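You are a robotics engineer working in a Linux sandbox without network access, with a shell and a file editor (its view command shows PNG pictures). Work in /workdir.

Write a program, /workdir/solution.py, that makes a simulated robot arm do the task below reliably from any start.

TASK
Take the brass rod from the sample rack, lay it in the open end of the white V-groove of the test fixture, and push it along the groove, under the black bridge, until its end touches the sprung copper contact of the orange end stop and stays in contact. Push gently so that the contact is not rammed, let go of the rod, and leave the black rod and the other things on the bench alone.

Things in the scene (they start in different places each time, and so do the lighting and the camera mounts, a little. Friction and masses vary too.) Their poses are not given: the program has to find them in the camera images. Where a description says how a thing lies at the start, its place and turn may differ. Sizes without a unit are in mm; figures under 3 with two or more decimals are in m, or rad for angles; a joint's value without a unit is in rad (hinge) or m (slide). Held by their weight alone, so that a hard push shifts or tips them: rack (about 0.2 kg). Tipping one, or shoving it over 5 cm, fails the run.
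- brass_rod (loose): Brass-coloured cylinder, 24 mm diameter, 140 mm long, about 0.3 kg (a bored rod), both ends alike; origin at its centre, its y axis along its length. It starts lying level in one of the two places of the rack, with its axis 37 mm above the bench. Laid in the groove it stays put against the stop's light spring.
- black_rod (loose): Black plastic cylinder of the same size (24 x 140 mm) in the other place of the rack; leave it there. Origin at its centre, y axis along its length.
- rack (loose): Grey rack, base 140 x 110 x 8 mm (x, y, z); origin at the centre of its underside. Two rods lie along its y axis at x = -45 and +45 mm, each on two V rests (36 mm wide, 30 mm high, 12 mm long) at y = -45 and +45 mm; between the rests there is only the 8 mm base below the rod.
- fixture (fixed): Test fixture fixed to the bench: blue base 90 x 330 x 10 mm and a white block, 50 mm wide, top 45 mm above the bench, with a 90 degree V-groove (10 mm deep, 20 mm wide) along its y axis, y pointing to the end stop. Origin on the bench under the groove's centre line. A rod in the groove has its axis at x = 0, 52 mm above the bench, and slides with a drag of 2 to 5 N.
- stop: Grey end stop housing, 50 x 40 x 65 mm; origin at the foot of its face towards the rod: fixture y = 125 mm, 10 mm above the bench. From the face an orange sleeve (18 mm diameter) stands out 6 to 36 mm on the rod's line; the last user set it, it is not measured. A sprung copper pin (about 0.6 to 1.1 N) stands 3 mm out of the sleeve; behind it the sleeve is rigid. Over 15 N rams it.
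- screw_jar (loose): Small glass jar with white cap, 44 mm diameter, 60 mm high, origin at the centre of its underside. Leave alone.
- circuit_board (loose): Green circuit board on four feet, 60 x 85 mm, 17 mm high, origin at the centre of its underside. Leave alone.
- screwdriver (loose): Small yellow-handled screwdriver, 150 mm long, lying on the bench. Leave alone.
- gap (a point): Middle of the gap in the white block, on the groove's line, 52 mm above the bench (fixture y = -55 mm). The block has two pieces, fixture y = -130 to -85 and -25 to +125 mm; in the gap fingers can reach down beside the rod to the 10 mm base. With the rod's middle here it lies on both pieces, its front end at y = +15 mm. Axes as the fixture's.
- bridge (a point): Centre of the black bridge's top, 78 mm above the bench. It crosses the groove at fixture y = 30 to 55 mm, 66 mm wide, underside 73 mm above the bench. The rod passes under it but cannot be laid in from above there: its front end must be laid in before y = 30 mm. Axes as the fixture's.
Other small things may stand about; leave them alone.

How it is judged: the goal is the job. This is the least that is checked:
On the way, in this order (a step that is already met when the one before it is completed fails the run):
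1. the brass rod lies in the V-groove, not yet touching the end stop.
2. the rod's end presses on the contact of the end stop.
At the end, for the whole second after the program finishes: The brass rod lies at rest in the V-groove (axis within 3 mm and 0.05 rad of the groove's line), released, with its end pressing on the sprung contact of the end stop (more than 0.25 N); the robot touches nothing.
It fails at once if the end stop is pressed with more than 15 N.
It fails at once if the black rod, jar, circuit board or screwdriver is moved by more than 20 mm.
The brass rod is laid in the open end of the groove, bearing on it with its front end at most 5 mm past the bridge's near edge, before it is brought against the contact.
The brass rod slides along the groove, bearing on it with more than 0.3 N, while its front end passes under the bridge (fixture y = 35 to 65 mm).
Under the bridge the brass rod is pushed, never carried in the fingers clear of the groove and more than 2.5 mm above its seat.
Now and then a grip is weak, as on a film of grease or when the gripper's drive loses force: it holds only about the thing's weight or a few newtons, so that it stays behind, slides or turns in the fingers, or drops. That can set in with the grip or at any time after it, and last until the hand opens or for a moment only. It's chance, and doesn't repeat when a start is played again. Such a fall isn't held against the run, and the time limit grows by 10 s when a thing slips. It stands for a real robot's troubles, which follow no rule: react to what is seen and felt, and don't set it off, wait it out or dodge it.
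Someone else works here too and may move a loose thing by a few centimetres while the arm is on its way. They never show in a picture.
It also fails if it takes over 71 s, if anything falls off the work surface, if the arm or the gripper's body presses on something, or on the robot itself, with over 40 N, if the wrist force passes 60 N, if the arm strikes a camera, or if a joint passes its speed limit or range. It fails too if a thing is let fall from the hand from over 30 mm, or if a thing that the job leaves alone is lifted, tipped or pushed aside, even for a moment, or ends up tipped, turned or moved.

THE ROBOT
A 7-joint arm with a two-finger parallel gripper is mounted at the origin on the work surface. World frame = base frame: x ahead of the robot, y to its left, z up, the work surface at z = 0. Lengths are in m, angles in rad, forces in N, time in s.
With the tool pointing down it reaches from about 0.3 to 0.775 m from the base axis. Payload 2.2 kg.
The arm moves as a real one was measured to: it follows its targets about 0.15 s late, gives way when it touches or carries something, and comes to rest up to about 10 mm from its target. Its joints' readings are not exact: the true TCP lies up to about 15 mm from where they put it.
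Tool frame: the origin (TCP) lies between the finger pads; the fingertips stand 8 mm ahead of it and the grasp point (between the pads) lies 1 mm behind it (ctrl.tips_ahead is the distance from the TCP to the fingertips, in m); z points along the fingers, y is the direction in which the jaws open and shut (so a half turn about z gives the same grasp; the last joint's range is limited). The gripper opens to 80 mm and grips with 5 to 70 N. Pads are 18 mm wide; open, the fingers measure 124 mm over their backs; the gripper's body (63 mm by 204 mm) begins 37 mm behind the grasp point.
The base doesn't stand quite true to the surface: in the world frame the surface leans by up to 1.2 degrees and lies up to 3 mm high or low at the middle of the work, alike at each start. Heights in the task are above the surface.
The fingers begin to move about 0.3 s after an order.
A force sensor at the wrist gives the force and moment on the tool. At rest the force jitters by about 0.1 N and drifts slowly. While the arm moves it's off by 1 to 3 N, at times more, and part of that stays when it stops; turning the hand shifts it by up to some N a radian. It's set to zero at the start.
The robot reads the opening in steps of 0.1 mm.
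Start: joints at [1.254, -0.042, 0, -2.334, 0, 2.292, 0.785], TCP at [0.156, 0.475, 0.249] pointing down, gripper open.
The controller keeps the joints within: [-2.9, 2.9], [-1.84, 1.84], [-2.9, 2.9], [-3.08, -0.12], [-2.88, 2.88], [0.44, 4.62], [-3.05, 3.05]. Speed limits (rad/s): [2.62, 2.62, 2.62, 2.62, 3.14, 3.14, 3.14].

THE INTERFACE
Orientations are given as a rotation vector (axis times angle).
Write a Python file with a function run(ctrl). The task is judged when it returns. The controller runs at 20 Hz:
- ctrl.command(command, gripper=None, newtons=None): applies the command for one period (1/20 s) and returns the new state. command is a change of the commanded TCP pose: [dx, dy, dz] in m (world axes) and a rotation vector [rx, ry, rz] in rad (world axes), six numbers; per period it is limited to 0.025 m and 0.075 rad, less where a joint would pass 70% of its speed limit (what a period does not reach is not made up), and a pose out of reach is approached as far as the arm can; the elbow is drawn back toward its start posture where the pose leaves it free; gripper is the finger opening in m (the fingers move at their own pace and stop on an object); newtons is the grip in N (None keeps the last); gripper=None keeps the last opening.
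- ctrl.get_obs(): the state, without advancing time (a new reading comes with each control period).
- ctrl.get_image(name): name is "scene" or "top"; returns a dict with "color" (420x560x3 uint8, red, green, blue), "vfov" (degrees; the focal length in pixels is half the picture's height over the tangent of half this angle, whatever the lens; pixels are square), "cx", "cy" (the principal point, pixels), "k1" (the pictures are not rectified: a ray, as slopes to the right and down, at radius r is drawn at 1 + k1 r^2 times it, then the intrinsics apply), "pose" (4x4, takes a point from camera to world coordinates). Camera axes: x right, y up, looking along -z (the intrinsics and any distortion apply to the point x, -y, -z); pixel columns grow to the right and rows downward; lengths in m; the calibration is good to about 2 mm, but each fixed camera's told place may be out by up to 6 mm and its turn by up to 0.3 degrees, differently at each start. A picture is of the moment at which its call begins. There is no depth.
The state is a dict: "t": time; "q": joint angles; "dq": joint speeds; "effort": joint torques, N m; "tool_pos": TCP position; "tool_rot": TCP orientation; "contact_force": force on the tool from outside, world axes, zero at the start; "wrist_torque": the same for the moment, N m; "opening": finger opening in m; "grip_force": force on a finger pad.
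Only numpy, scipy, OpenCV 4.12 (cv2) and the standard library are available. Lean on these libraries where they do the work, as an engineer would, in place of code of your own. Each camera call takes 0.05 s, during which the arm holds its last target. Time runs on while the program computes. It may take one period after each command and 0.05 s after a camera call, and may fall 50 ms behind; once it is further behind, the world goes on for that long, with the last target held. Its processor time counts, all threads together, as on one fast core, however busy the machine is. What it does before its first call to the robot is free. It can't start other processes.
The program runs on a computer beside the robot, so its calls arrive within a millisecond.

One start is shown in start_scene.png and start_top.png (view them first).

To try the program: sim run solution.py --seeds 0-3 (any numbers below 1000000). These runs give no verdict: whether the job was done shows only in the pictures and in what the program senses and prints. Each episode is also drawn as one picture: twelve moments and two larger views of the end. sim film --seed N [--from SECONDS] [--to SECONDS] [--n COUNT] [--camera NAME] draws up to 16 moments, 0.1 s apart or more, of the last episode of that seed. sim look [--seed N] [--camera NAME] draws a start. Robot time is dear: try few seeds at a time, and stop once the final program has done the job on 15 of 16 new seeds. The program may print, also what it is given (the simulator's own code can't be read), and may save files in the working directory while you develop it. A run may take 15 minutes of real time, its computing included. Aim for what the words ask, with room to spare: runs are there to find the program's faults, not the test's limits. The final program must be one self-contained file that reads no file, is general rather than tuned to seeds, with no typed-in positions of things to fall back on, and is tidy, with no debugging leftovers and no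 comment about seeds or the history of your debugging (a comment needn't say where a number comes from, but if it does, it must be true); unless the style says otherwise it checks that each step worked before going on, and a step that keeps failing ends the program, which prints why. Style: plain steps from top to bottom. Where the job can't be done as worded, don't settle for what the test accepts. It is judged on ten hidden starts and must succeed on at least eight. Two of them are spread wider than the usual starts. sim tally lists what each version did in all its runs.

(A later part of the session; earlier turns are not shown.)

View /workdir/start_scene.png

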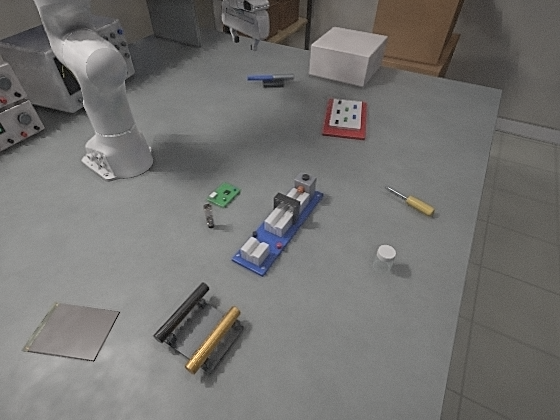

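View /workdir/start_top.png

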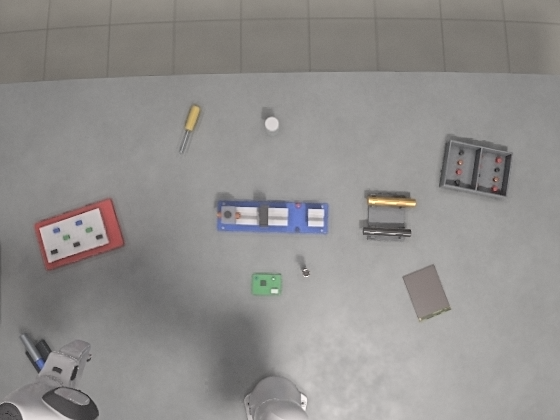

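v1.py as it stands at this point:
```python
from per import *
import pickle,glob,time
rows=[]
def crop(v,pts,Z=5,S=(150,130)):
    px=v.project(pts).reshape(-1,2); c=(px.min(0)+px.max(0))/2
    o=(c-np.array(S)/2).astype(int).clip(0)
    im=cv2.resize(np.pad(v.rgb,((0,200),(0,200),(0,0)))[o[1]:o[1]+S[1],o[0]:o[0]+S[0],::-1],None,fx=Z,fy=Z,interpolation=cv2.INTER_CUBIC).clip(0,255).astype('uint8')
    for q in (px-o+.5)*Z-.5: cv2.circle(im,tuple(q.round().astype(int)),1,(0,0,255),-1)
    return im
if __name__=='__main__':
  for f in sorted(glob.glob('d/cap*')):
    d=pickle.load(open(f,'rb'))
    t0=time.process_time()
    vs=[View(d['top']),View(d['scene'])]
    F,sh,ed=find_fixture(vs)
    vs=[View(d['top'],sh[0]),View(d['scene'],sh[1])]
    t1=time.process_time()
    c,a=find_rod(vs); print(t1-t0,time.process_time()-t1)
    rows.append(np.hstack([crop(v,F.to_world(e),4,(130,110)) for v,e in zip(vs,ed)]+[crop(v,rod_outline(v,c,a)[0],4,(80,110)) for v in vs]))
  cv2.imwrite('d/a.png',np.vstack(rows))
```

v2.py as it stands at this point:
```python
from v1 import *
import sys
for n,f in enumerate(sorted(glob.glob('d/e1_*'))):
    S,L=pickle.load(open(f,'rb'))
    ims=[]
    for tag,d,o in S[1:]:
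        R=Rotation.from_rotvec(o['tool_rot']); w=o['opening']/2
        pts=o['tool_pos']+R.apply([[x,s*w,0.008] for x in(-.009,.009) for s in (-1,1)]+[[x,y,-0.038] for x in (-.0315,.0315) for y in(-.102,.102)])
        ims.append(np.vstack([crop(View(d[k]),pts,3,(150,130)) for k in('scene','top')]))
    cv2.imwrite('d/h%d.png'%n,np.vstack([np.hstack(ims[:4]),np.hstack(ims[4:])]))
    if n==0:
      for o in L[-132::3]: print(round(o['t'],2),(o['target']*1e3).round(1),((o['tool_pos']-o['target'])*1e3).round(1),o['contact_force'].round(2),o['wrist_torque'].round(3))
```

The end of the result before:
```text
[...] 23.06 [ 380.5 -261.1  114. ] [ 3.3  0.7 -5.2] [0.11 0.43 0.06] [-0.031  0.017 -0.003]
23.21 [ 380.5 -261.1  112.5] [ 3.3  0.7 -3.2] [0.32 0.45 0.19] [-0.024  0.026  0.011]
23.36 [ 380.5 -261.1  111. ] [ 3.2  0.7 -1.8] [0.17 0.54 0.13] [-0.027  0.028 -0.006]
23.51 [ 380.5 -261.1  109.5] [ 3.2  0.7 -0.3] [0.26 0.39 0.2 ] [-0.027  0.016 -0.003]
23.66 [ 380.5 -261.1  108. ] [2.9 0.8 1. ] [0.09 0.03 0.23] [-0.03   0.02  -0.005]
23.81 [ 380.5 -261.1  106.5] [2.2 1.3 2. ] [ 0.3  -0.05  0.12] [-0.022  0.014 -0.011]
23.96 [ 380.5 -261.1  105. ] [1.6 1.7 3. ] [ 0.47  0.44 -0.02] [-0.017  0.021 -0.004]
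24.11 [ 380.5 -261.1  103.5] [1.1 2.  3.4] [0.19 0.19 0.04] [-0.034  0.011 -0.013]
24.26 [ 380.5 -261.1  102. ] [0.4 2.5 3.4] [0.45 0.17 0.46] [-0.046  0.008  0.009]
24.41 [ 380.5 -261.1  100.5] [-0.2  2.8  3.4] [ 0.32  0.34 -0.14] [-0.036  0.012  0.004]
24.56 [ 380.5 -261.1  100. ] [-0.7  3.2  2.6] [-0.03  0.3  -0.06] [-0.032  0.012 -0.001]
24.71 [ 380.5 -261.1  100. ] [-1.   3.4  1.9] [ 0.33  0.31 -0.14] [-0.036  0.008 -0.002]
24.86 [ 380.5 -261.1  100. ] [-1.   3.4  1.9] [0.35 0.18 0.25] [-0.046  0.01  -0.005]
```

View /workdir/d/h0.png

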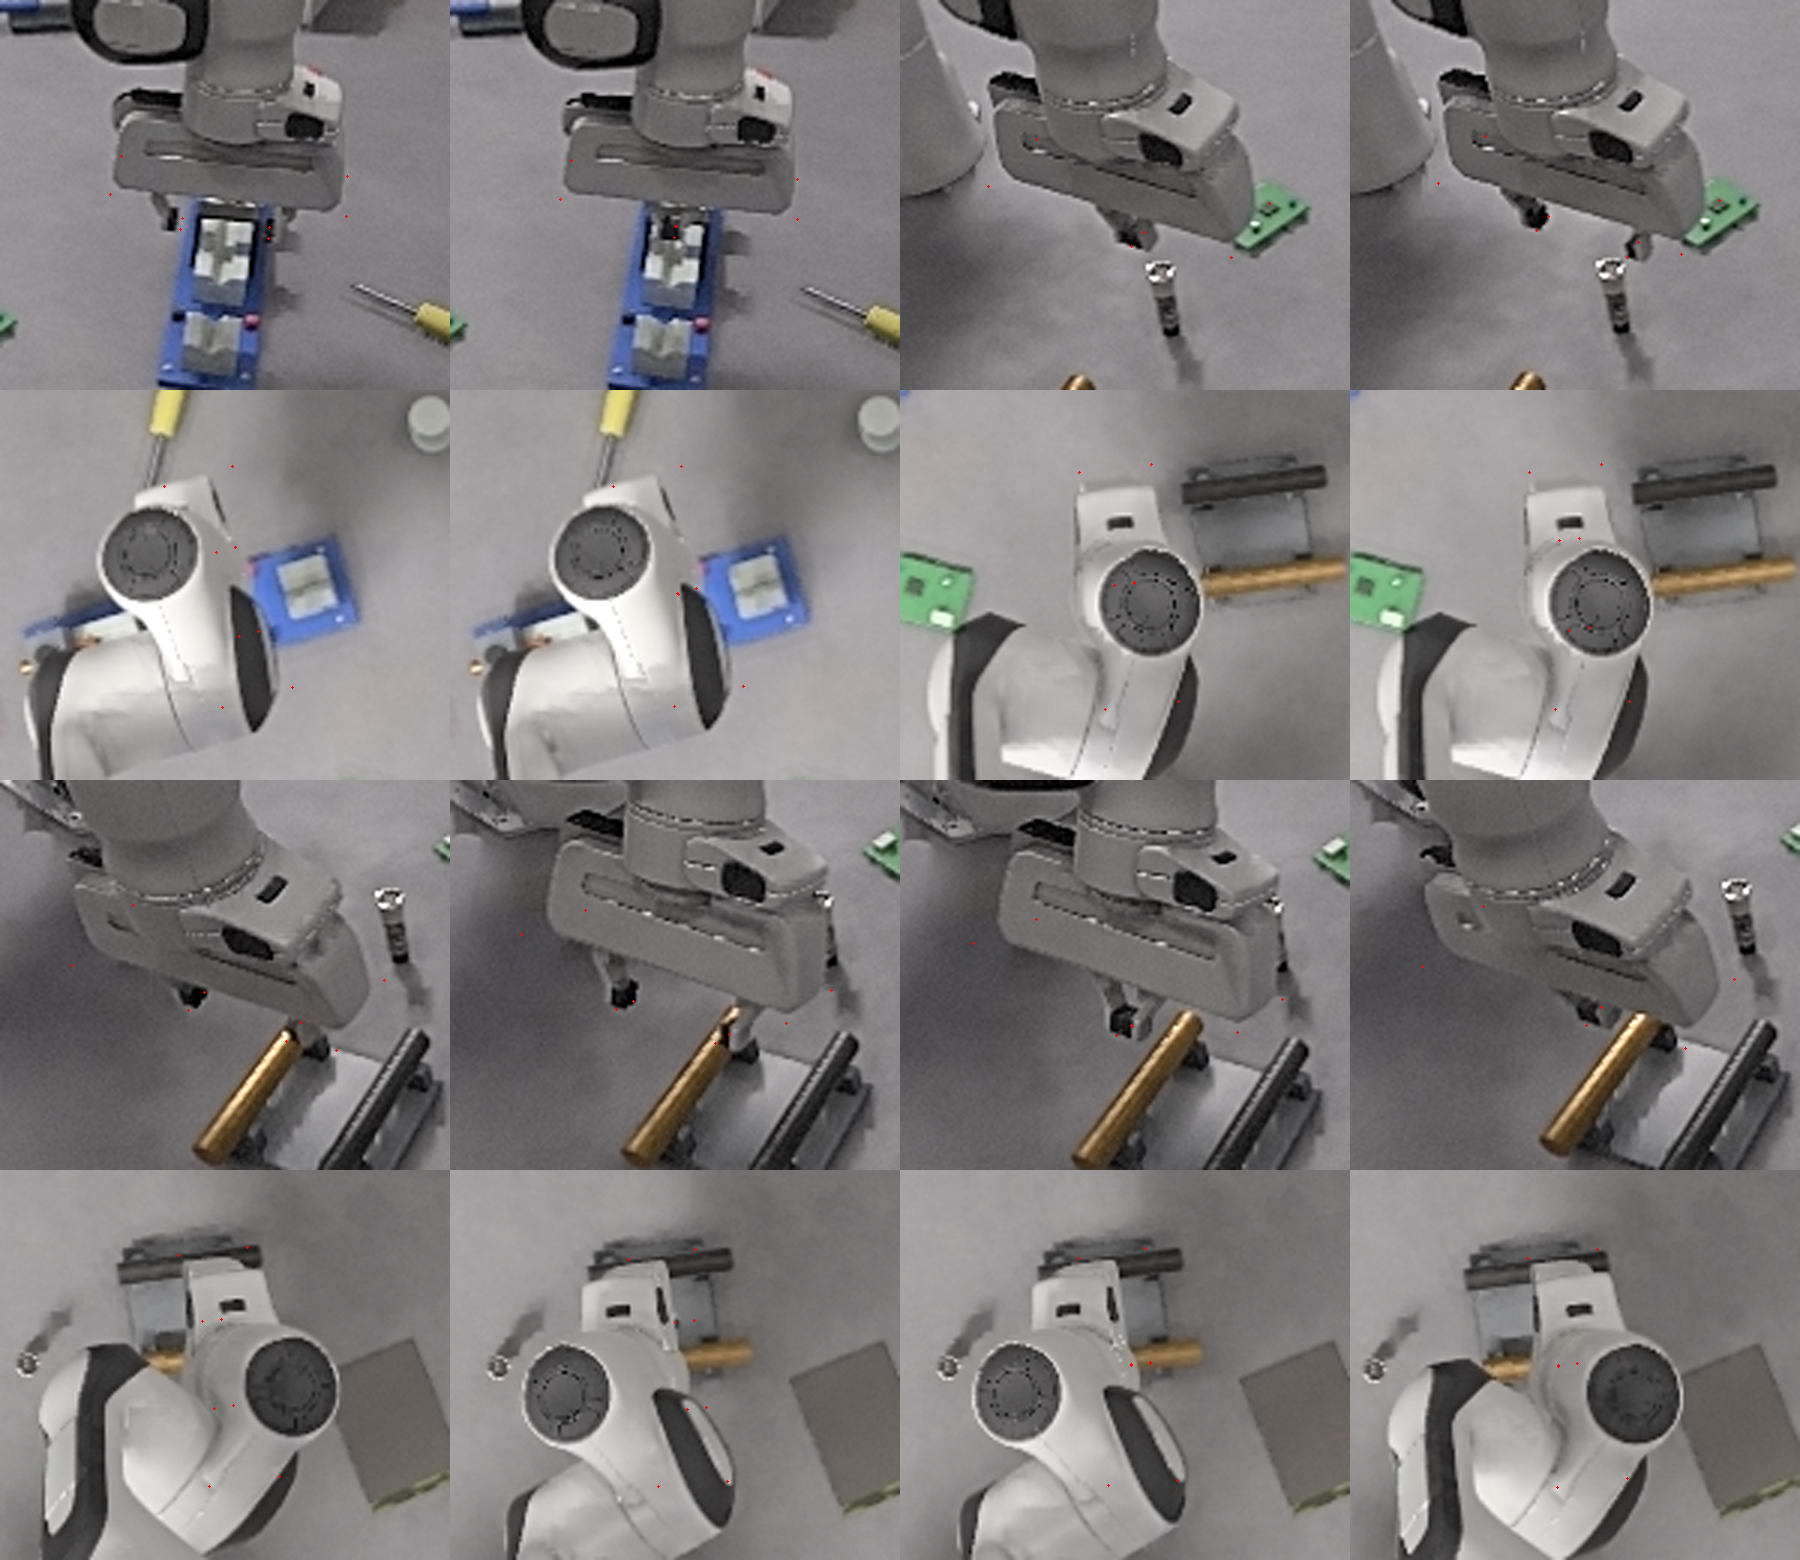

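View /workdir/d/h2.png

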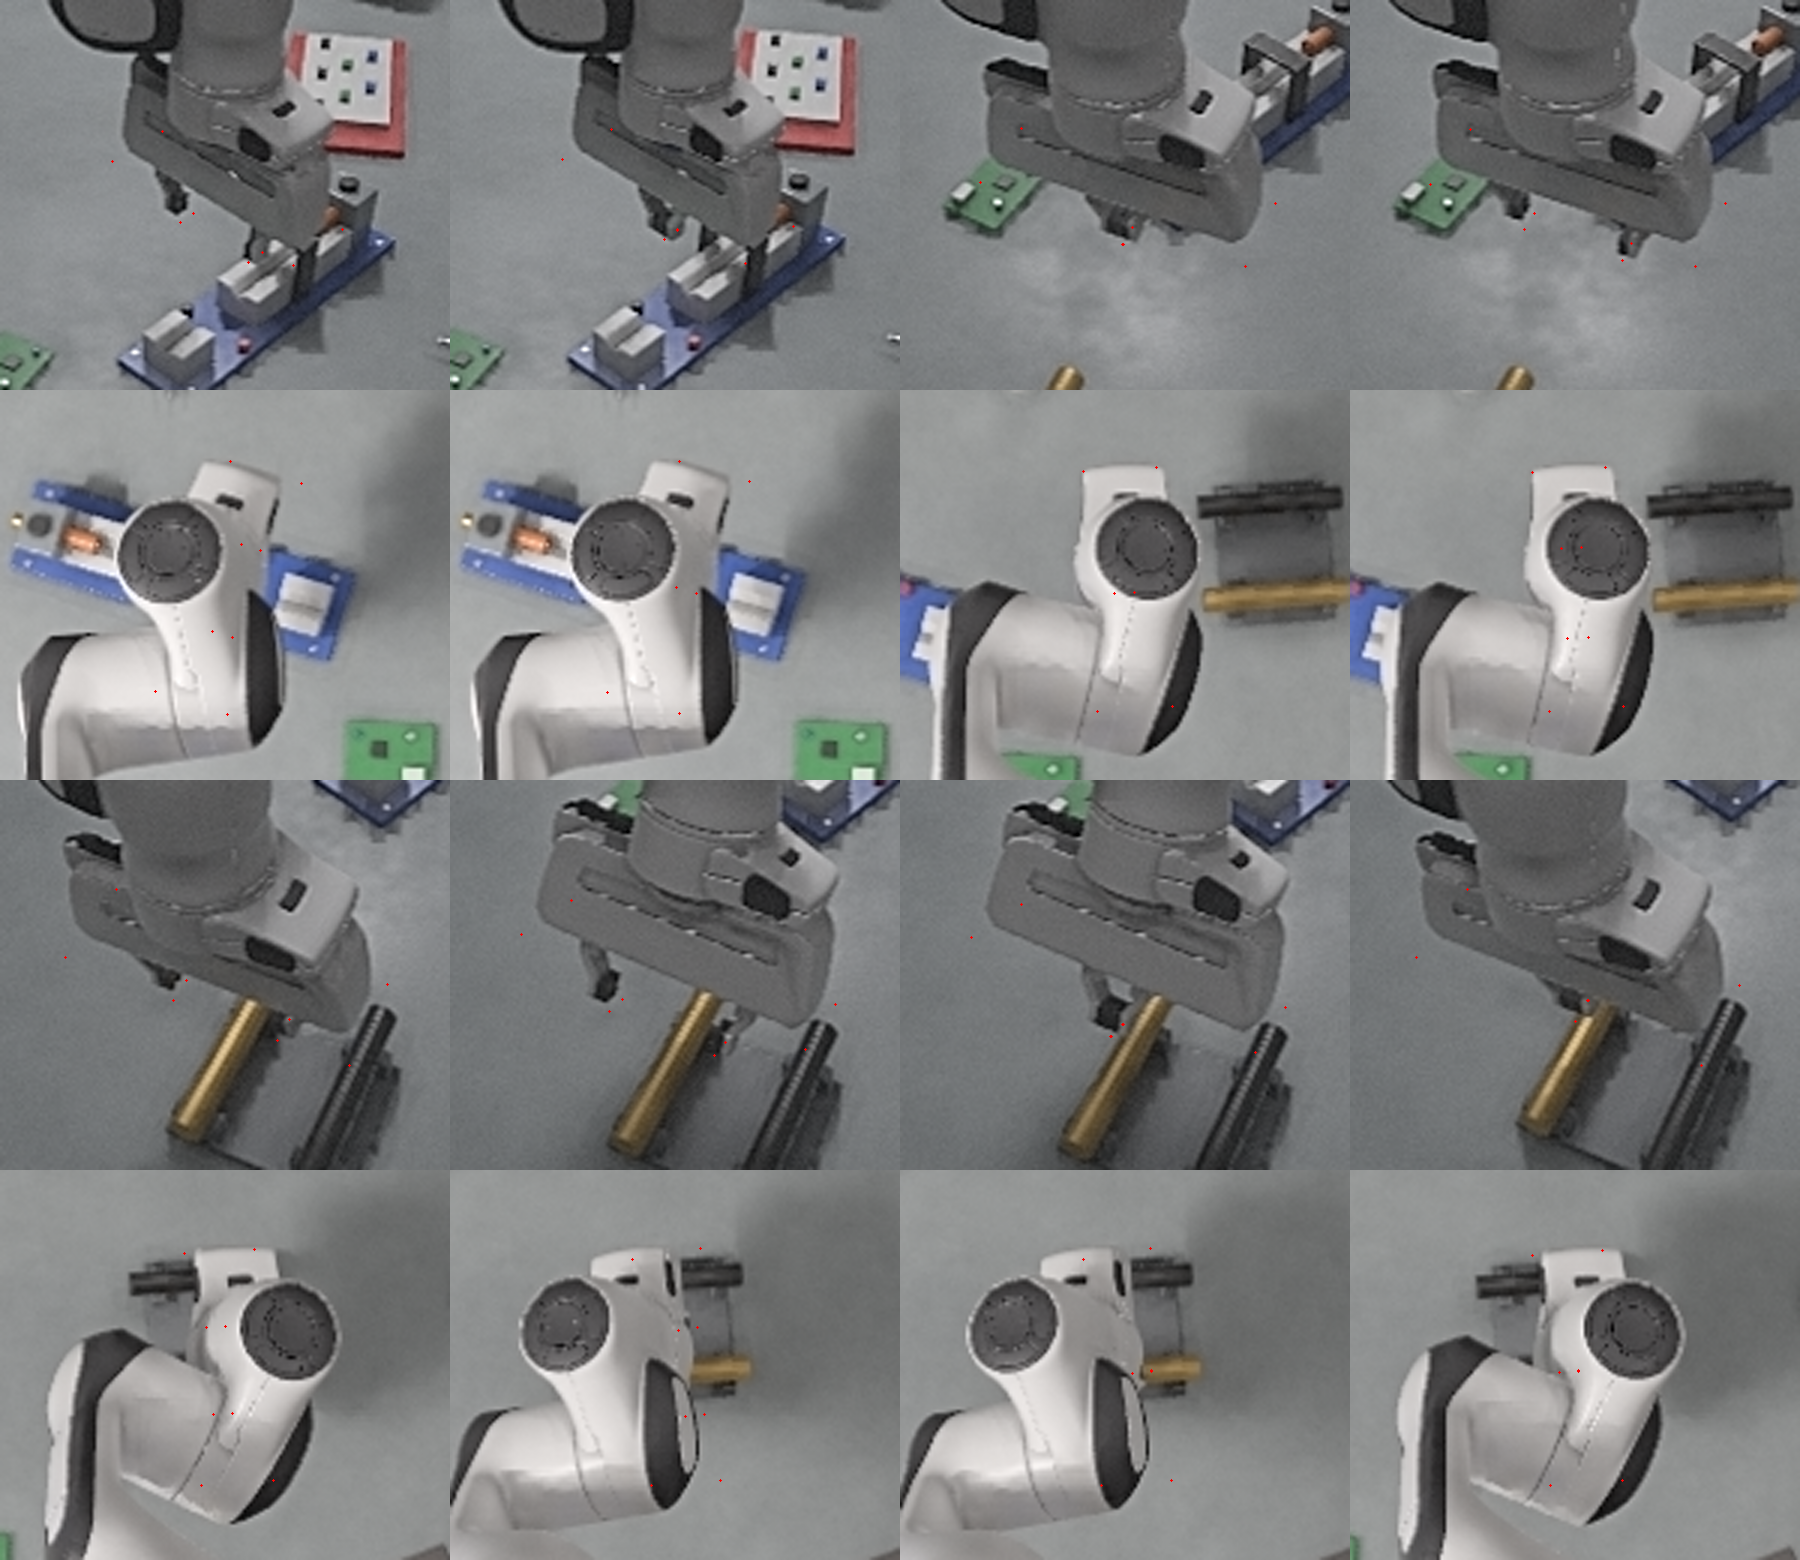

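```bash
cd /workdir; cat > arm0.py <<'E'

def pointing_down(axis):
    x = unit(np.array([axis[0], axis[1], 0.0]))
    if x[1] < 0: x = -x
    return Rotation.from_matrix(np.column_stack([x, np.cross(-UP, x), -UP]))
LOG=[]
class Arm:
    def __init__(self, ctrl):
        self.ctrl = ctrl
        self.obs = ctrl.get_obs()
        self.goal = self.obs["tool_pos"].copy()
        self.turn = Rotation.from_rotvec(self.obs["tool_rot"])
        self.past=[(self.goal,self.turn)]*4
        self.trim=np.zeros(3)
    def step(self, delta=np.zeros(3), spin=np.zeros(3), gain=0.15, **grip):
        g,t=self.past[0]
        e=gain*np.clip(g-self.obs['tool_pos'],-.005,.005); r=gain*np.clip((t*Rotation.from_rotvec(self.obs['tool_rot']).inv()).as_rotvec(),-.03,.03)
        self.trim=self.trim+e
        self.obs = self.ctrl.command([*(delta+e), *(spin+r)], **grip)
        self.goal = self.goal + delta
        self.turn = Rotation.from_rotvec(spin) * self.turn
        self.past=self.past[1:]+[(self.goal,self.turn)]
        LOG.append(dict(self.obs,goal=self.goal.copy(),turn=self.turn.as_rotvec(),trim=self.trim))
    def wait(self, s, **grip):
        for _ in range(round(s*20)): self.step(**grip)
    def move(self, goal, turn=None, speed=0.3,**grip):
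        delta = goal - self.goal
        spin = (turn * self.turn.inv()).as_rotvec() if turn is not None else np.zeros(3)
        d=np.linalg.norm(delta)
        n = int(20*max(d/speed*1.57, np.linalg.norm(spin)/0.9*1.57, np.sqrt(d*5)))+1
        for share in np.diff(-np.cos(np.linspace(0, np.pi, n+1))/2):
            self.step(delta*share, spin*share,gain=0.15 if d<0.06 else 0,**grip)
E
cat > e1.py <<'E'
import pickle
def run(ctrl):
    arm=Arm(ctrl); S=[]
    def snap(tag):
        d={n:[ctrl.get_image(n) for _ in range(2)] for n in ('top','scene')}
        arm.step(); o=arm.obs
        S.append((tag,d,o)); print(tag,round(o['t'],2),((o['tool_pos']-arm.goal)*1e3).round(1),(Rotation.from_rotvec(o['tool_rot'])*arm.turn.inv()).as_rotvec().round(3),o['contact_force'].round(2),o['q'].round(2))
        return d
    d=snap('start')
    vs=[View(d['top']),View(d['scene'])]
    F,sh,ed=find_fixture(vs); c,a=find_rod(vs)
    def show(p,ang):
        up,sc=[unit(v.eye-p) for v in vs]
        y=unit(np.cross(sc,up)); y=y*np.sign(y[0])
        z=-Rotation.from_rotvec(unit(np.cross(sc,up))*ang).apply(up)
        return Rotation.from_matrix(np.column_stack([np.cross(y,z),y,z]))
    p=np.array([c[0]+.05,c[1]+0.12,0.17]); arm.move(p,show(p,0.95),gripper=0); arm.wait(0.5); snap('rack')
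    p=np.array([c[0]-.08,c[1],0.17]); arm.move(p,show(p,0.8),gripper=0); arm.wait(0.5); snap('rack2')
    p=F.to_world([0.05,-0.19,0.17]); arm.move(p,show(p,0.95),gripper=0); arm.wait(0.5); snap('fix')
    p=F.to_world([0,-0.107,0.12]); p[2]=0.12; arm.move(p,pointing_down(F.y),gripper=0.035); arm.wait(0.5)
    p[2]=0.078;arm.move(p);arm.wait(0.3)
    def touch(v,lim,n):
        f0=np.mean([l['contact_force'] for l in LOG[-5:]],0); k=len(LOG)
        for i in range(n):
            arm.step(v/20)
            if -(arm.obs['contact_force']-f0)@unit(v)>lim: break
        arm.wait(0.5,gain=0)
        for o in LOG[-20:]: print(round(o['t'],2),(F.to_local(o['tool_pos'])*1e3).round(1),(F.to_local(o['goal']+o['trim'])*1e3).round(1),((o['contact_force']-f0)@F.matrix).round(1))
    touch(-UP*0.012,3,100); snap('touch')
    z=arm.obs['tool_pos'][2]
    p[2]=z+0.01; arm.move(p,gripper=0.08); arm.wait(1); p[2]=z-0.012; arm.move(p); arm.wait(.3)
    touch(F.x*0.012,3,60)
    arm.move(p); arm.wait(.3);touch(-F.x*0.012,3,60);arm.move(p); p[2]=0.12; arm.move(p)
    pickle.dump((S,LOG),open('/workdir/d/e2_%d.pkl'%(d['top'][0]['pose'][0,3]*1e6),'wb'))
E
cat per.py arm0.py e1.py > t.py; sim run t.py --seeds 0-2
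cat > v2.py <<'E'
from v1 import *
rows=[]
for n,f in enumerate(sorted(glob.glob('d/e2_*'))):
    S,L=pickle.load(open(f,'rb'))
    ims=[]
    for tag,d,o in S[1:4]:
        R=Rotation.from_rotvec(o['tool_rot'])
        pts=o['tool_pos'][None]
        ims+=[crop(View(d[k]),pts,6,(50,60)) for k in('scene','top')]
    rows.append(np.hstack(ims))
cv2.imwrite('d/a.png',np.vstack(rows))
E
python3 v2.py
```

View /workdir/d/a.png

```text
seed 0: ran (23.99 s, 0.09 s of it while the program computed)
  peaks (forces smoothed over 0.04 s; joint_speed as a share of its limit): {'wrist_N': 8.33, 'joint_speed': 0.34}
  printed:
    start 0.25 [-0.  0. -0.] [0. 0. 0.] [-0.08 -0.14  0.02] [ 1.25 -0.04  0.   -2.34  0.    2.29  0.79]
    [ 557.1  173.2    6.6   -8.1   -5.9 -294.2    6.1] 0.17612845042730135 [np.float32(0.89), np.float32(0.93)]
    rod [ 566.  -247.1   54.6 1640.9  -42.2] 0.8776592507716974 [np.float64(1.0), np.float64(1.0)]
    rack 5.09 [ 0.1 -0.3 -0.2] [-0.001 -0.001  0.002] [-0.48 -0.44 -1.02] [ 0.32  0.42 -0.4  -2.13 -1.71  2.43  0.23]
    rack2 6.79 [ 2.7  1.6 -2. ] [0.013 0.008 0.02 ] [-0.73 -0.71 -0.67] [-0.06  0.19 -0.37 -2.39 -2.2   2.67  0.15]
    fix 8.79 [ 1.1 -0.5 -0.9] [0.003 0.    0.005] [-0.14 -0.3  -0.74] [ 0.16  0.22 -0.02 -2.34 -1.55  2.3   0.15]
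    13.69 [  -3.2 -108.3   55.8] [   2.6 -107.2   50.9] [-0.   0.3  1.1]
    13.74 [  -3.2 -108.3   55.3] [   3.  -106.9   50.2] [-0.2  0.   1.1]
    13.79 [  -3.1 -108.3   54.8] [   3.4 -106.6   49.4] [-0.1 -0.5  1.2]
    13.84 [  -3.  -108.2   54.2] [   3.8 -106.3   48.7] [-0.1 -0.2  1.1]
    13.89 [  -2.7 -108.1   53.6] [   4.2 -106.1   47.9] [-0.1  0.   0.9]
    13.94 [  -2.4 -108.    53. ] [   4.6 -105.8   47.2] [-0.5 -0.1  1.2]
    13.99 [  -2.  -107.7   52.3] [   4.9 -105.6   46.4] [-0.4 -0.   1.8]
    14.04 [  -1.6 -107.5   51.5] [   5.1 -105.4   45.7] [-0.2  0.4  1.2]
    14.09 [  -1.2 -107.3   50.7] [   5.3 -105.2   45. ] [-0.5  0.1  1.4]
    14.14 [  -1.  -107.2   49.9] [   5.4 -105.1   44.3] [-7.7 -3.  17.1]
    14.19 [  -0.8 -107.1   50. ] [   5.4 -105.1   44.3] [-3.1 -1.4  6.2]
    14.24 [  -0.8 -107.1   50. ] [   5.4 -105.1   44.3] [-3.2 -1.3  6.1]
    14.29 [  -0.8 -107.1   50. ] [   5.4 -105.1   44.3] [-3.2 -1.1  5.7]
    14.34 [  -0.8 -107.1   50. ] [   5.4 -105.1   44.3] [-3.3 -1.4  5.6]
    14.39 [  -0.8 -107.1   50. ] [   5.4 -105.1   44.3] [-3.3 -1.3  5.7]
    14.44 [  -0.8 -107.1   50. ] [   5.4 -105.1   44.3] [-3.2 -1.3  5.7]
    14.49 [  -0.8 -107.1   50. ] [   5.4 -105.1   44.3] [-3.3 -1.3  6. ]
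    14.54 [  -0.8 -107.1   50. ] [   5.4 -105.1   44.3] [-3.3 -1.5  6.1]
    14.59 [  -0.8 -107.1   50. ] [   5.4 -105.1   44.3] [-3.4 -1.2  5.9]
    14.64 [  -0.8 -107.1   50. ] [   5.4 -105.1   44.3] [-3.4 -1.5  6. ]
    touch 14.89 [-0.6 -0.5  2.2] [-0.006  0.006  0.005] [-3.78 -0.23  5.53] [ 0.1   0.44  0.03 -2.27 -0.04  2.71 -0.33]
    18.39 [  17.8 -105.7   37.5] [  21.7 -106.5   35.2] [0.4 0.  0.8]
    18.44 [  18.3 -105.8   37.5] [  22.2 -106.6   35.2] [0.1 0.1 0.5]
    18.49 [  18.7 -105.9   37.6] [  22.6 -106.7   35.3] [ 0.5 -0.   0.5]
    18.54 [  19.  -106.    37.6] [  23.1 -106.8   35.4] [-0.4  0.3  0.5]
    18.59 [  19.  -106.    37.5] [  23.7 -106.8   35.4] [-1.1  0.3  0.9]
    18.64 [  19.1 -106.    37.4] [  24.4 -106.9   35.5] [-1.2  0.3  0.1]
    18.69 [  19.1 -106.    37.3] [  25.1 -106.9   35.6] [-1.6  0.2  0.4]
    18.74 [  19.1 -106.    37.2] [  25.9 -107.    35.7] [-1.9  0.1  0.3]
    18.79 [  19.1 -106.    37.2] [  26.8 -107.    35.8] [-2.3  0.2  0.6]
    18.84 [  19.2 -106.    37.1] [  27.8 -107.1   35.9] [-3.3  0.4 -0.1]
    18.89 [  19.2 -106.    37.1] [  27.8 -107.1   35.9] [-3.5  0.3  0.5]
    18.94 [  19.2 -106.    37. ] [  27.8 -107.1   35.9] [-3.8  0.1  0.5]
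    18.99 [  19.3 -106.    37. ] [  27.8 -107.1   35.9] [-3.9 -0.1  0.3]
    19.04 [  19.3 -106.    37. ] [  27.8 -107.1   35.9] [-4.  -0.   0.4]
    19.09 [  19.3 -106.    36.9] [  27.8 -107.1   35.9] [-4.  -0.1  0.3]
    19.14 [  19.3 -106.    36.9] [  27.8 -107.1   35.9] [-4.  -0.   0.4]
    19.19 [  19.3 -106.    36.9] [  27.8 -107.1   35.9] [-3.9  0.1  0.4]
    19.24 [  19.3 -106.    36.9] [  27.8 -107.1   35.9] [-4.   0.2  0.4]
    19.29 [  19.3 -106.    36.9] [  27.8 -107.1   35.9] [-3.9 -0.   0.3]
    19.34 [  19.3 -106.    36.9] [  27.8 -107.1   35.9] [-3.9  0.2  0.4]
    20.79 [  -8.8 -106.1   38.3] [ -11.7 -106.9   43.1] [0.3 0.2 0.5]
    20.84 [  -9.2 -106.    38.1] [ -12.1 -107.    43. ] [0.4 0.4 0.7]
    20.89 [  -9.6 -106.    38. ] [ -12.6 -107.    43. ] [0.6 0.1 0.4]
    20.94 [ -10.  -106.    37.9] [ -13.1 -107.    43. ] [ 0.2 -0.   0.4]
    20.99 [ -10.4 -106.    37.9] [ -13.6 -107.1   43. ] [0.3 0.2 0.5]
    21.04 [ -10.8 -106.    37.8] [ -14.2 -107.1   43. ] [0.8 0.1 0.4]
    21.09 [ -10.9 -105.9   37.8] [ -14.8 -107.2   43. ] [ 1.8  0.8 -0.3]
    21.14 [ -10.9 -105.9   37.8] [ -15.4 -107.3   43. ] [1.7 0.7 0. ]
    21.19 [ -11.  -105.9   37.7] [ -16.2 -107.3   43. ] [ 2.6  0.5 -0.3]
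    21.24 [ -11.  -105.9   37.7] [ -17.  -107.4   43.1] [ 3.1  0.5 -0.6]
    21.29 [ -11.  -105.9   37.7] [ -17.  -107.4   43.1] [ 3.6  0.8 -1. ]
    21.34 [ -11.  -105.9   37.6] [ -17.  -107.4   43.1] [ 3.9  0.6 -0.9]
    21.39 [ -11.1 -105.9   37.6] [ -17.  -107.4   43.1] [ 3.8  0.7 -0.9]
    21.44 [ -11.1 -105.9   37.6] [ -17.  -107.4   43.1] [ 3.7  0.7 -0.8]
    21.49 [ -11.1 -105.9   37.6] [ -17.  -107.4   43.1] [ 3.7  0.7 -1.1]
    21.54 [ -11.1 -105.9   37.6] [ -17.  -107.4   43.1] [ 3.8  0.7 -1. ]
    21.59 [ -11.1 -105.9   37.6] [ -17.  -107.4   43.1] [ 3.9  0.6 -1.2]
    21.64 [ -11.1 -105.9   37.6] [ -17.  -107.4   43.1] [ 3.8  0.8 -1.1]
    21.69 [ -11.1 -105.9   37.6] [ -17.  -107.4   43.1] [ 3.8  0.8 -0.9]
    21.74 [ -11.1 -105.9   37.6] [ -17.  -107.4   43.1] [ 3.8  0.6 -1.1]
seed 1: ran (24.72 s, 0.07 s of it while the program computed)
  peaks (forces smoothed over 0.04 s; joint_speed as a share of its limit): {'wrist_N': 10.2, 'joint_speed': 0.35}
  printed:
    start 0.25 [-0. -0.  0.] [-0. -0.  0.] [-0.01 -0.   -0.22] [ 1.25 -0.04  0.   -2.34 -0.    2.29  0.79]
    [ 5.762e+02  2.476e+02 -1.380e+01  3.000e-01 -6.000e+00  2.730e+02
     -1.000e-01] 0.2284470154982735 [np.float32(0.79), np.float32(0.88)]
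    rod [ 3.8050e+02 -2.6110e+02  2.7200e+01  1.6773e+03 -1.3000e+00] 0.4615657401912123 [np.float64(1.0), np.float64(1.0)]
    rack 4.67 [ 0.5 -0.1 -0.4] [-0.001 -0.     0.002] [-0.03  0.76 -0.14] [ 0.13 -0.03 -0.29 -2.7  -2.03  2.38  0.2 ]
    rack2 6.37 [ 0.9  1.4 -2.6] [0.005 0.005 0.009] [-0.42  1.04 -0.3 ] [-0.28 -0.21 -0.47 -2.82 -2.57  2.72 -0.01]
    fix 9.77 [ 0.6  0.5 -0.4] [-0.002  0.     0.005] [0.11 0.96 0.57] [ 0.36  0.59 -0.08 -1.81 -1.25  2.2   0.14]
    14.27 [  -1.  -107.    75.8] [   2.4 -107.3   71.9] [0.3 0.2 0.3]
    14.32 [  -1.  -107.    75.2] [   2.5 -107.3   71.3] [0.2 0.5 0.1]
    14.37 [  -1.1 -107.    74.7] [   2.6 -107.3   70.7] [0.1 0.4 0.2]
    14.42 [  -1.1 -107.    74.1] [   2.7 -107.3   70. ] [ 0.   0.4 -0.2]
    14.47 [  -1.2 -107.    73.5] [   2.9 -107.3   69.4] [ 0.3  1.  -0.2]
    14.52 [  -1.2 -107.    72.9] [   3.  -107.3   68.7] [ 0.1  0.7 -0. ]
    14.57 [  -1.2 -107.    72.3] [   3.1 -107.3   68.1] [ 0.   0.6 -0.1]
    14.62 [  -1.3 -107.    71.8] [   3.3 -107.3   67.4] [ 0.5  0.6 -0. ]
    14.67 [  -1.2 -107.    71.5] [   3.4 -107.3   66.8] [-0.7  0.3  2.2]
    14.72 [  -1.1 -107.    71.5] [   3.5 -107.3   66.1] [-1.4  0.5  3.5]
    14.77 [  -1.1 -107.    71.5] [   3.5 -107.3   66.1] [-1.3  0.6  3.9]
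    14.82 [  -1.1 -106.9   71.5] [   3.5 -107.3   66.1] [-1.6  0.4  4.2]
    14.87 [  -1.1 -106.9   71.5] [   3.5 -107.3   66.1] [-1.9  0.6  4.5]
    14.92 [  -1.1 -106.9   71.5] [   3.5 -107.3   66.1] [-2.1  0.6  4.9]
    14.97 [  -1.1 -106.9   71.5] [   3.5 -107.3   66.1] [-2.5  0.5  5.3]
    15.02 [  -1.1 -106.9   71.4] [   3.5 -107.3   66.1] [-2.8  0.3  5.8]
    15.07 [  -1.1 -106.9   71.4] [   3.5 -107.3   66.1] [-3.   0.6  6.2]
    15.12 [  -1.1 -106.9   71.4] [   3.5 -107.3   66.1] [-3.5  0.7  6.5]
    15.17 [  -1.1 -106.9   71.4] [   3.5 -107.3   66.1] [-3.7  0.6  6.9]
    15.22 [  -1.1 -106.9   71.4] [   3.5 -107.3   66.1] [-3.9  0.7  7.1]
    touch 15.47 [-0.8 -0.1  3. ] [-0.002  0.009  0.   ] [-4.67 -0.96  8.37] [ 0.18  0.62  0.06 -1.92 -0.06  2.54 -0.79]
    19.02 [  16.9 -107.1   59.7] [  21.2 -107.3   57. ] [0.1 0.2 0.9]
    19.07 [  17.5 -107.    59.6] [  21.8 -107.3   57. ] [-0.   0.1  0.7]
    19.12 [  18.  -107.    59.5] [  22.4 -107.3   56.9] [-0.1  0.1  0.6]
    19.17 [  18.6 -107.    59.4] [  23.1 -107.3   56.9] [-0.3 -0.1  1. ]
    19.22 [  18.9 -107.    59.3] [  23.7 -107.3   56.9] [-0.8  0.1  1.4]
    19.27 [  18.9 -107.    59.2] [  24.4 -107.3   56.9] [-1.4  0.   1.3]
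    19.32 [  19.  -107.1   59.2] [  25.1 -107.3   57. ] [-1.8  0.1  1.7]
    19.37 [  19.  -107.    59.1] [  26.  -107.3   57. ] [-2.5  0.   1.7]
    19.42 [  19.  -107.1   59.1] [  26.9 -107.2   57. ] [-2.9  0.2  1.6]
    19.47 [  19.  -107.1   59.1] [  28.  -107.2   57.1] [-3.9  0.1  1.9]
    19.52 [  19.1 -107.1   59. ] [  28.  -107.2   57.1] [-4.5  0.2  2. ]
    19.57 [  19.1 -107.1   59. ] [  28.  -107.2   57.1] [-4.9  0.2  2.1]
    19.62 [  19.1 -107.1   58.9] [  28.  -107.2   57.1] [-5.1  0.3  2.1]
    19.67 [  19.1 -107.1   58.9] [  28.  -107.2   57.1] [-5.1  0.3  2.1]
    19.72 [  19.1 -107.1   58.9] [  28.  -107.2   57.1] [-5.1  0.3  2.2]
    19.77 [  19.1 -107.1   58.9] [  28.  -107.2   57.1] [-5.1  0.2  2. ]
    19.82 [  19.1 -107.1   58.9] [  28.  -107.2   57.1] [-5.   0.3  2.2]
    19.87 [  19.1 -107.1   58.9] [  28.  -107.2   57.1] [-4.9  0.3  2.1]
    19.92 [  19.1 -107.1   58.9] [  28.  -107.2   57.1] [-5.   0.2  2.2]
    19.97 [  19.1 -107.1   58.9] [  28.  -107.2   57.1] [-4.9  0.4  2.1]
    21.52 [  -9.5 -107.2   59.6] [ -13.3 -107.2   64.2] [0.1 0.4 0.5]
    21.57 [  -9.9 -107.2   59.5] [ -13.8 -107.2   64.2] [ 0.  -0.   0.6]
    21.62 [ -10.4 -107.1   59.5] [ -14.3 -107.1   64.2] [0.1 0.2 0.7]
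    21.67 [ -10.8 -107.1   59.5] [ -14.9 -107.1   64.2] [0.3 0.2 0.8]
    21.72 [ -11.  -107.1   59.5] [ -15.4 -107.1   64.2] [1.3 0.  0.1]
    21.77 [ -11.1 -107.1   59.4] [ -16.1 -107.1   64.2] [ 1.4 -0.   0.5]
    21.82 [ -11.1 -107.1   59.4] [ -16.8 -107.1   64.2] [ 2.6 -0.1 -0.4]
    21.87 [ -11.1 -107.1   59.3] [ -17.6 -107.1   64.2] [ 2.4 -0.4  0.1]
    21.92 [ -11.1 -107.    59.2] [ -18.4 -107.1   64.2] [ 2.9 -0.1 -0.2]
    21.97 [ -11.2 -107.    59.2] [ -19.4 -107.1   64.2] [ 3.8 -0.1 -0.9]
    22.02 [ -11.2 -107.    59.1] [ -19.4 -107.1   64.2] [ 4.5 -0.1 -1.4]
    22.07 [ -11.2 -107.    59.1] [ -19.4 -107.1   64.2] [ 5.4 -0.3 -1.3]
    22.12 [ -11.2 -107.    59.1] [ -19.4 -107.1   64.2] [ 5.2 -0.1 -1.5]
    22.17 [ -11.2 -107.    59. ] [ -19.4 -107.1   64.2] [ 5.2 -0.2 -1.3]
    22.22 [ -11.2 -107.    59. ] [ -19.4 -107.1   64.2] [ 5.1 -0.1 -1.3]
    22.27 [ -11.2 -107.    59. ] [ -19.4 -107.1   64.2] [ 5.2 -0.3 -1.3]
    22.32 [ -11.2 -107.    59. ] [ -19.4 -107.1   64.2] [ 5.1 -0.4 -1.4]
    22.37 [ -11.2 -107.    59. ] [ -19.4 -107.1   64.2] [ 5.1 -0.1 -1.3]
    22.42 [ -11.2 -107.    59. ] [ -19.4 -107.1   64.2] [ 5.  -0.1 -1.3]
    22.47 [ -11.2 -107.    59. ] [ -19.4 -107.1   64.2] [ 4.9 -0.1 -1.2]
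seed 2: ran (23.32 s, 0.07 s of it while the program computed)
  peaks (forces smoothed over 0.04 s; joint_speed as a share of its limit): {'wrist_N': 7.38, 'joint_speed': 0.39}
  printed:
    start 0.25 [ 0. -0. -0.] [-0.  0. -0.] [-0.02 -0.15  0.05] [ 1.25 -0.04  0.   -2.34  0.    2.29  0.79]
    [ 573.9   60.     5.2  -12.     1.9 -241.7    5.3] 0.27979575021071085 [np.float32(0.91), np.float32(0.92)]
    rod [ 594.1 -222.3   50.3 1603.1  -36.6] 0.38747307014549803 [np.float64(1.0), np.float64(1.0)]
    rack 5.08 [-0.1 -1.   0.2] [-0.002 -0.001  0.002] [-0.04  0.22 -0.15] [ 0.4   0.5  -0.44 -2.04 -1.62  2.43  0.21]
    rack2 6.78 [ 3.1  1.5 -1.5] [0.014 0.006 0.022] [ 0.11  0.32 -0.14] [ 0.06  0.23 -0.42 -2.35 -2.13  2.66  0.16]
    fix 8.28 [ 0.7 -1.7 -0.2] [ 0.001 -0.003  0.001] [-0.12  0.07 -0.03] [ 0.11  0.3  -0.2  -2.27 -1.87  2.36  0.22]
    13.28 [  -3.9 -107.5   57.7] [   3.7 -107.3   52.8] [-0.   0.4  0.5]
    13.32 [  -3.6 -107.4   57.3] [   4.4 -107.1   52.1] [0.1 0.3 0.2]
    13.38 [  -3.1 -107.4   56.9] [   4.9 -106.9   51.4] [ 0.5  0.  -0. ]
    13.43 [  -2.5 -107.2   56.3] [   5.4 -106.7   50.7] [ 0.1 -0.2  0.4]
    13.47 [  -2.  -107.1   55.7] [   5.8 -106.6   49.9] [ 0.5 -0.   0.3]
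    13.53 [  -1.4 -107.    55. ] [   6.1 -106.4   49.2] [0.2 0.2 0.3]
    13.57 [  -0.9 -106.9   54.1] [   6.3 -106.3   48.4] [-0.  -0.2 -0. ]
    13.62 [  -0.5 -106.8   53.2] [   6.5 -106.2   47.7] [ 0.2 -0.5  0.6]
    13.68 [  -0.2 -106.7   52.4] [   6.6 -106.1   47.1] [ 0.5 -0.   0.2]
    13.72 [   0.  -106.7   51.7] [   6.7 -106.    46.5] [-7.7 -1.4 12.6]
    13.78 [   0.2 -106.6   51.8] [   6.7 -106.    46.5] [-2.  -0.1  4.6]
    13.82 [   0.2 -106.6   51.8] [   6.7 -106.    46.5] [-2.3 -0.6  4.5]
    13.88 [   0.2 -106.6   51.8] [   6.7 -106.    46.5] [-2.3 -0.4  4.2]
    13.93 [   0.2 -106.6   51.8] [   6.7 -106.    46.5] [-2.2 -0.2  4. ]
    13.97 [   0.2 -106.6   51.8] [   6.7 -106.    46.5] [-2.2 -0.4  3.9]
    14.03 [   0.2 -106.6   51.8] [   6.7 -106.    46.5] [-2.4 -0.3  4.1]
    14.07 [   0.2 -106.6   51.8] [   6.7 -106.    46.5] [-2.3 -0.4  4.6]
    14.12 [   0.2 -106.6   51.8] [   6.7 -106.    46.5] [-2.3 -0.5  4.4]
    14.18 [   0.2 -106.6   51.8] [   6.7 -106.    46.5] [-2.5 -0.3  4.8]
    14.22 [   0.2 -106.6   51.8] [   6.7 -106.    46.5] [-2.4 -0.5  4.8]
    touch 14.47 [-0.  -0.4  1.8] [-0.005  0.002  0.006] [-2.73  0.26  5.  ] [-0.12  0.47  0.04 -2.2  -0.05  2.68 -0.59]
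    17.68 [  15.6 -105.8   39.5] [  19.7 -106.1   36.9] [-0.1  0.1  0.2]
    17.73 [  16.1 -105.8   39.4] [  20.  -106.2   36.9] [0.1 0.  0.1]
    17.77 [  16.7 -105.8   39.4] [  20.4 -106.2   37. ] [-0.3  0.1  0.5]
    17.82 [  16.7 -105.8   39.3] [  20.7 -106.2   37. ] [-0.8  0.4  0.4]
    17.88 [  16.7 -105.8   39.2] [  21.2 -106.3   37.1] [-1.   0.3  0.1]
    17.93 [  16.7 -105.9   39.1] [  21.8 -106.3   37.2] [-1.5  0.1  0.1]
    17.98 [  16.7 -105.9   39. ] [  22.4 -106.3   37.3] [-1.9  0.2  0.2]
    18.02 [  16.8 -105.9   38.9] [  23.1 -106.4   37.4] [-2.1 -0.   0.2]
    18.07 [  16.8 -105.9   38.8] [  23.9 -106.4   37.6] [-2.4  0.4  0.2]
    18.12 [  16.8 -105.9   38.7] [  24.8 -106.4   37.7] [-3.1  0.5  0. ]
    18.18 [  16.8 -105.9   38.5] [  24.8 -106.4   37.7] [-3.2  0.2  0. ]
    18.23 [  16.9 -106.    38.5] [  24.8 -106.4   37.7] [-3.8  0.3  0.1]
    18.27 [  16.8 -106.    38.4] [  24.8 -106.4   37.7] [-3.9  0.6  0.2]
    18.32 [  16.8 -106.    38.4] [  24.8 -106.4   37.7] [-4.   0.5  0.4]
    18.38 [  16.8 -106.    38.3] [  24.8 -106.4   37.7] [-4.   0.4  0.2]
    18.43 [  16.8 -106.    38.3] [  24.8 -106.4   37.7] [-4.2  0.4  0.3]
    18.48 [  16.8 -106.    38.3] [  24.8 -106.4   37.7] [-4.1  0.5  0. ]
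    18.52 [  16.8 -106.    38.3] [  24.8 -106.4   37.7] [-4.2  0.5  0.1]
    18.57 [  16.8 -106.    38.3] [  24.8 -106.4   37.7] [-4.1  0.4  0.2]
    18.62 [  16.8 -106.    38.3] [  24.8 -106.4   37.7] [-3.8  0.3  0.2]
    20.12 [  -8.8 -106.3   39.9] [ -12.  -107.2   44.8] [0.1 0.1 0.1]
    20.18 [  -9.2 -106.2   39.8] [ -12.5 -107.1   44.7] [0.2 0.3 0.1]
    20.23 [  -9.7 -106.2   39.7] [ -13.  -107.1   44.7] [0.2 0.6 0. ]
    20.27 [ -10.1 -106.2   39.7] [ -13.6 -107.1   44.7] [0.2 0.3 0.1]
    20.32 [ -10.6 -106.1   39.6] [ -14.2 -107.1   44.7] [ 0.3 -0.   0.4]
    20.38 [ -11.1 -106.1   39.6] [ -14.8 -107.1   44.8] [ 0.2  0.2 -0.1]
    20.43 [ -11.6 -106.1   39.6] [ -15.4 -107.    44.8] [-0.   0.1  0.4]
    20.48 [ -12.2 -106.1   39.6] [ -16.1 -107.    44.8] [0.2 0.4 0.4]
    20.52 [ -12.8 -106.1   39.6] [ -16.7 -107.    44.9] [-0.2  0.2 -0.1]
    20.57 [ -13.3 -106.1   39.6] [ -17.3 -107.    44.9] [ 3.2  0.3 -3. ]
    20.62 [ -13.3 -106.1   39.6] [ -17.3 -107.    44.9] [ 2.   0.3 -1.5]
    20.68 [ -13.3 -106.1   39.6] [ -17.3 -107.    44.9] [ 1.7  0.4 -0.5]
    20.73 [ -13.3 -106.    39.5] [ -17.3 -107.    44.9] [ 2.1  0.5 -0.7]
    20.77 [ -13.3 -106.    39.5] [ -17.3 -107.    44.9] [ 2.   0.5 -1. ]
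    20.82 [ -13.3 -106.    39.5] [ -17.3 -107.    44.9] [ 1.7  0.4 -0.6]
    20.88 [ -13.3 -106.    39.5] [ -17.3 -107.    44.9] [ 2.   0.4 -0.8]
    20.93 [ -13.3 -106.    39.5] [ -17.3 -107.    44.9] [ 2.   0.4 -0.8]
    20.98 [ -13.3 -106.    39.5] [ -17.3 -107.    44.9] [ 1.9  0.4 -0.8]
    21.02 [ -13.3 -106.    39.5] [ -17.3 -107.    44.9] [ 2.   0.4 -0.8]
    21.07 [ -13.3 -106.    39.5] [ -17.3 -107.    44.9] [ 2.1  0.4 -0.8]
seed 0 drawn, picture: /workdir/pics/film_10_0.png
seed 1 drawn, picture: /workdir/pics/film_10_1.png
seed 2 drawn, picture: /workdir/pics/film_10_2.png
3 run
```

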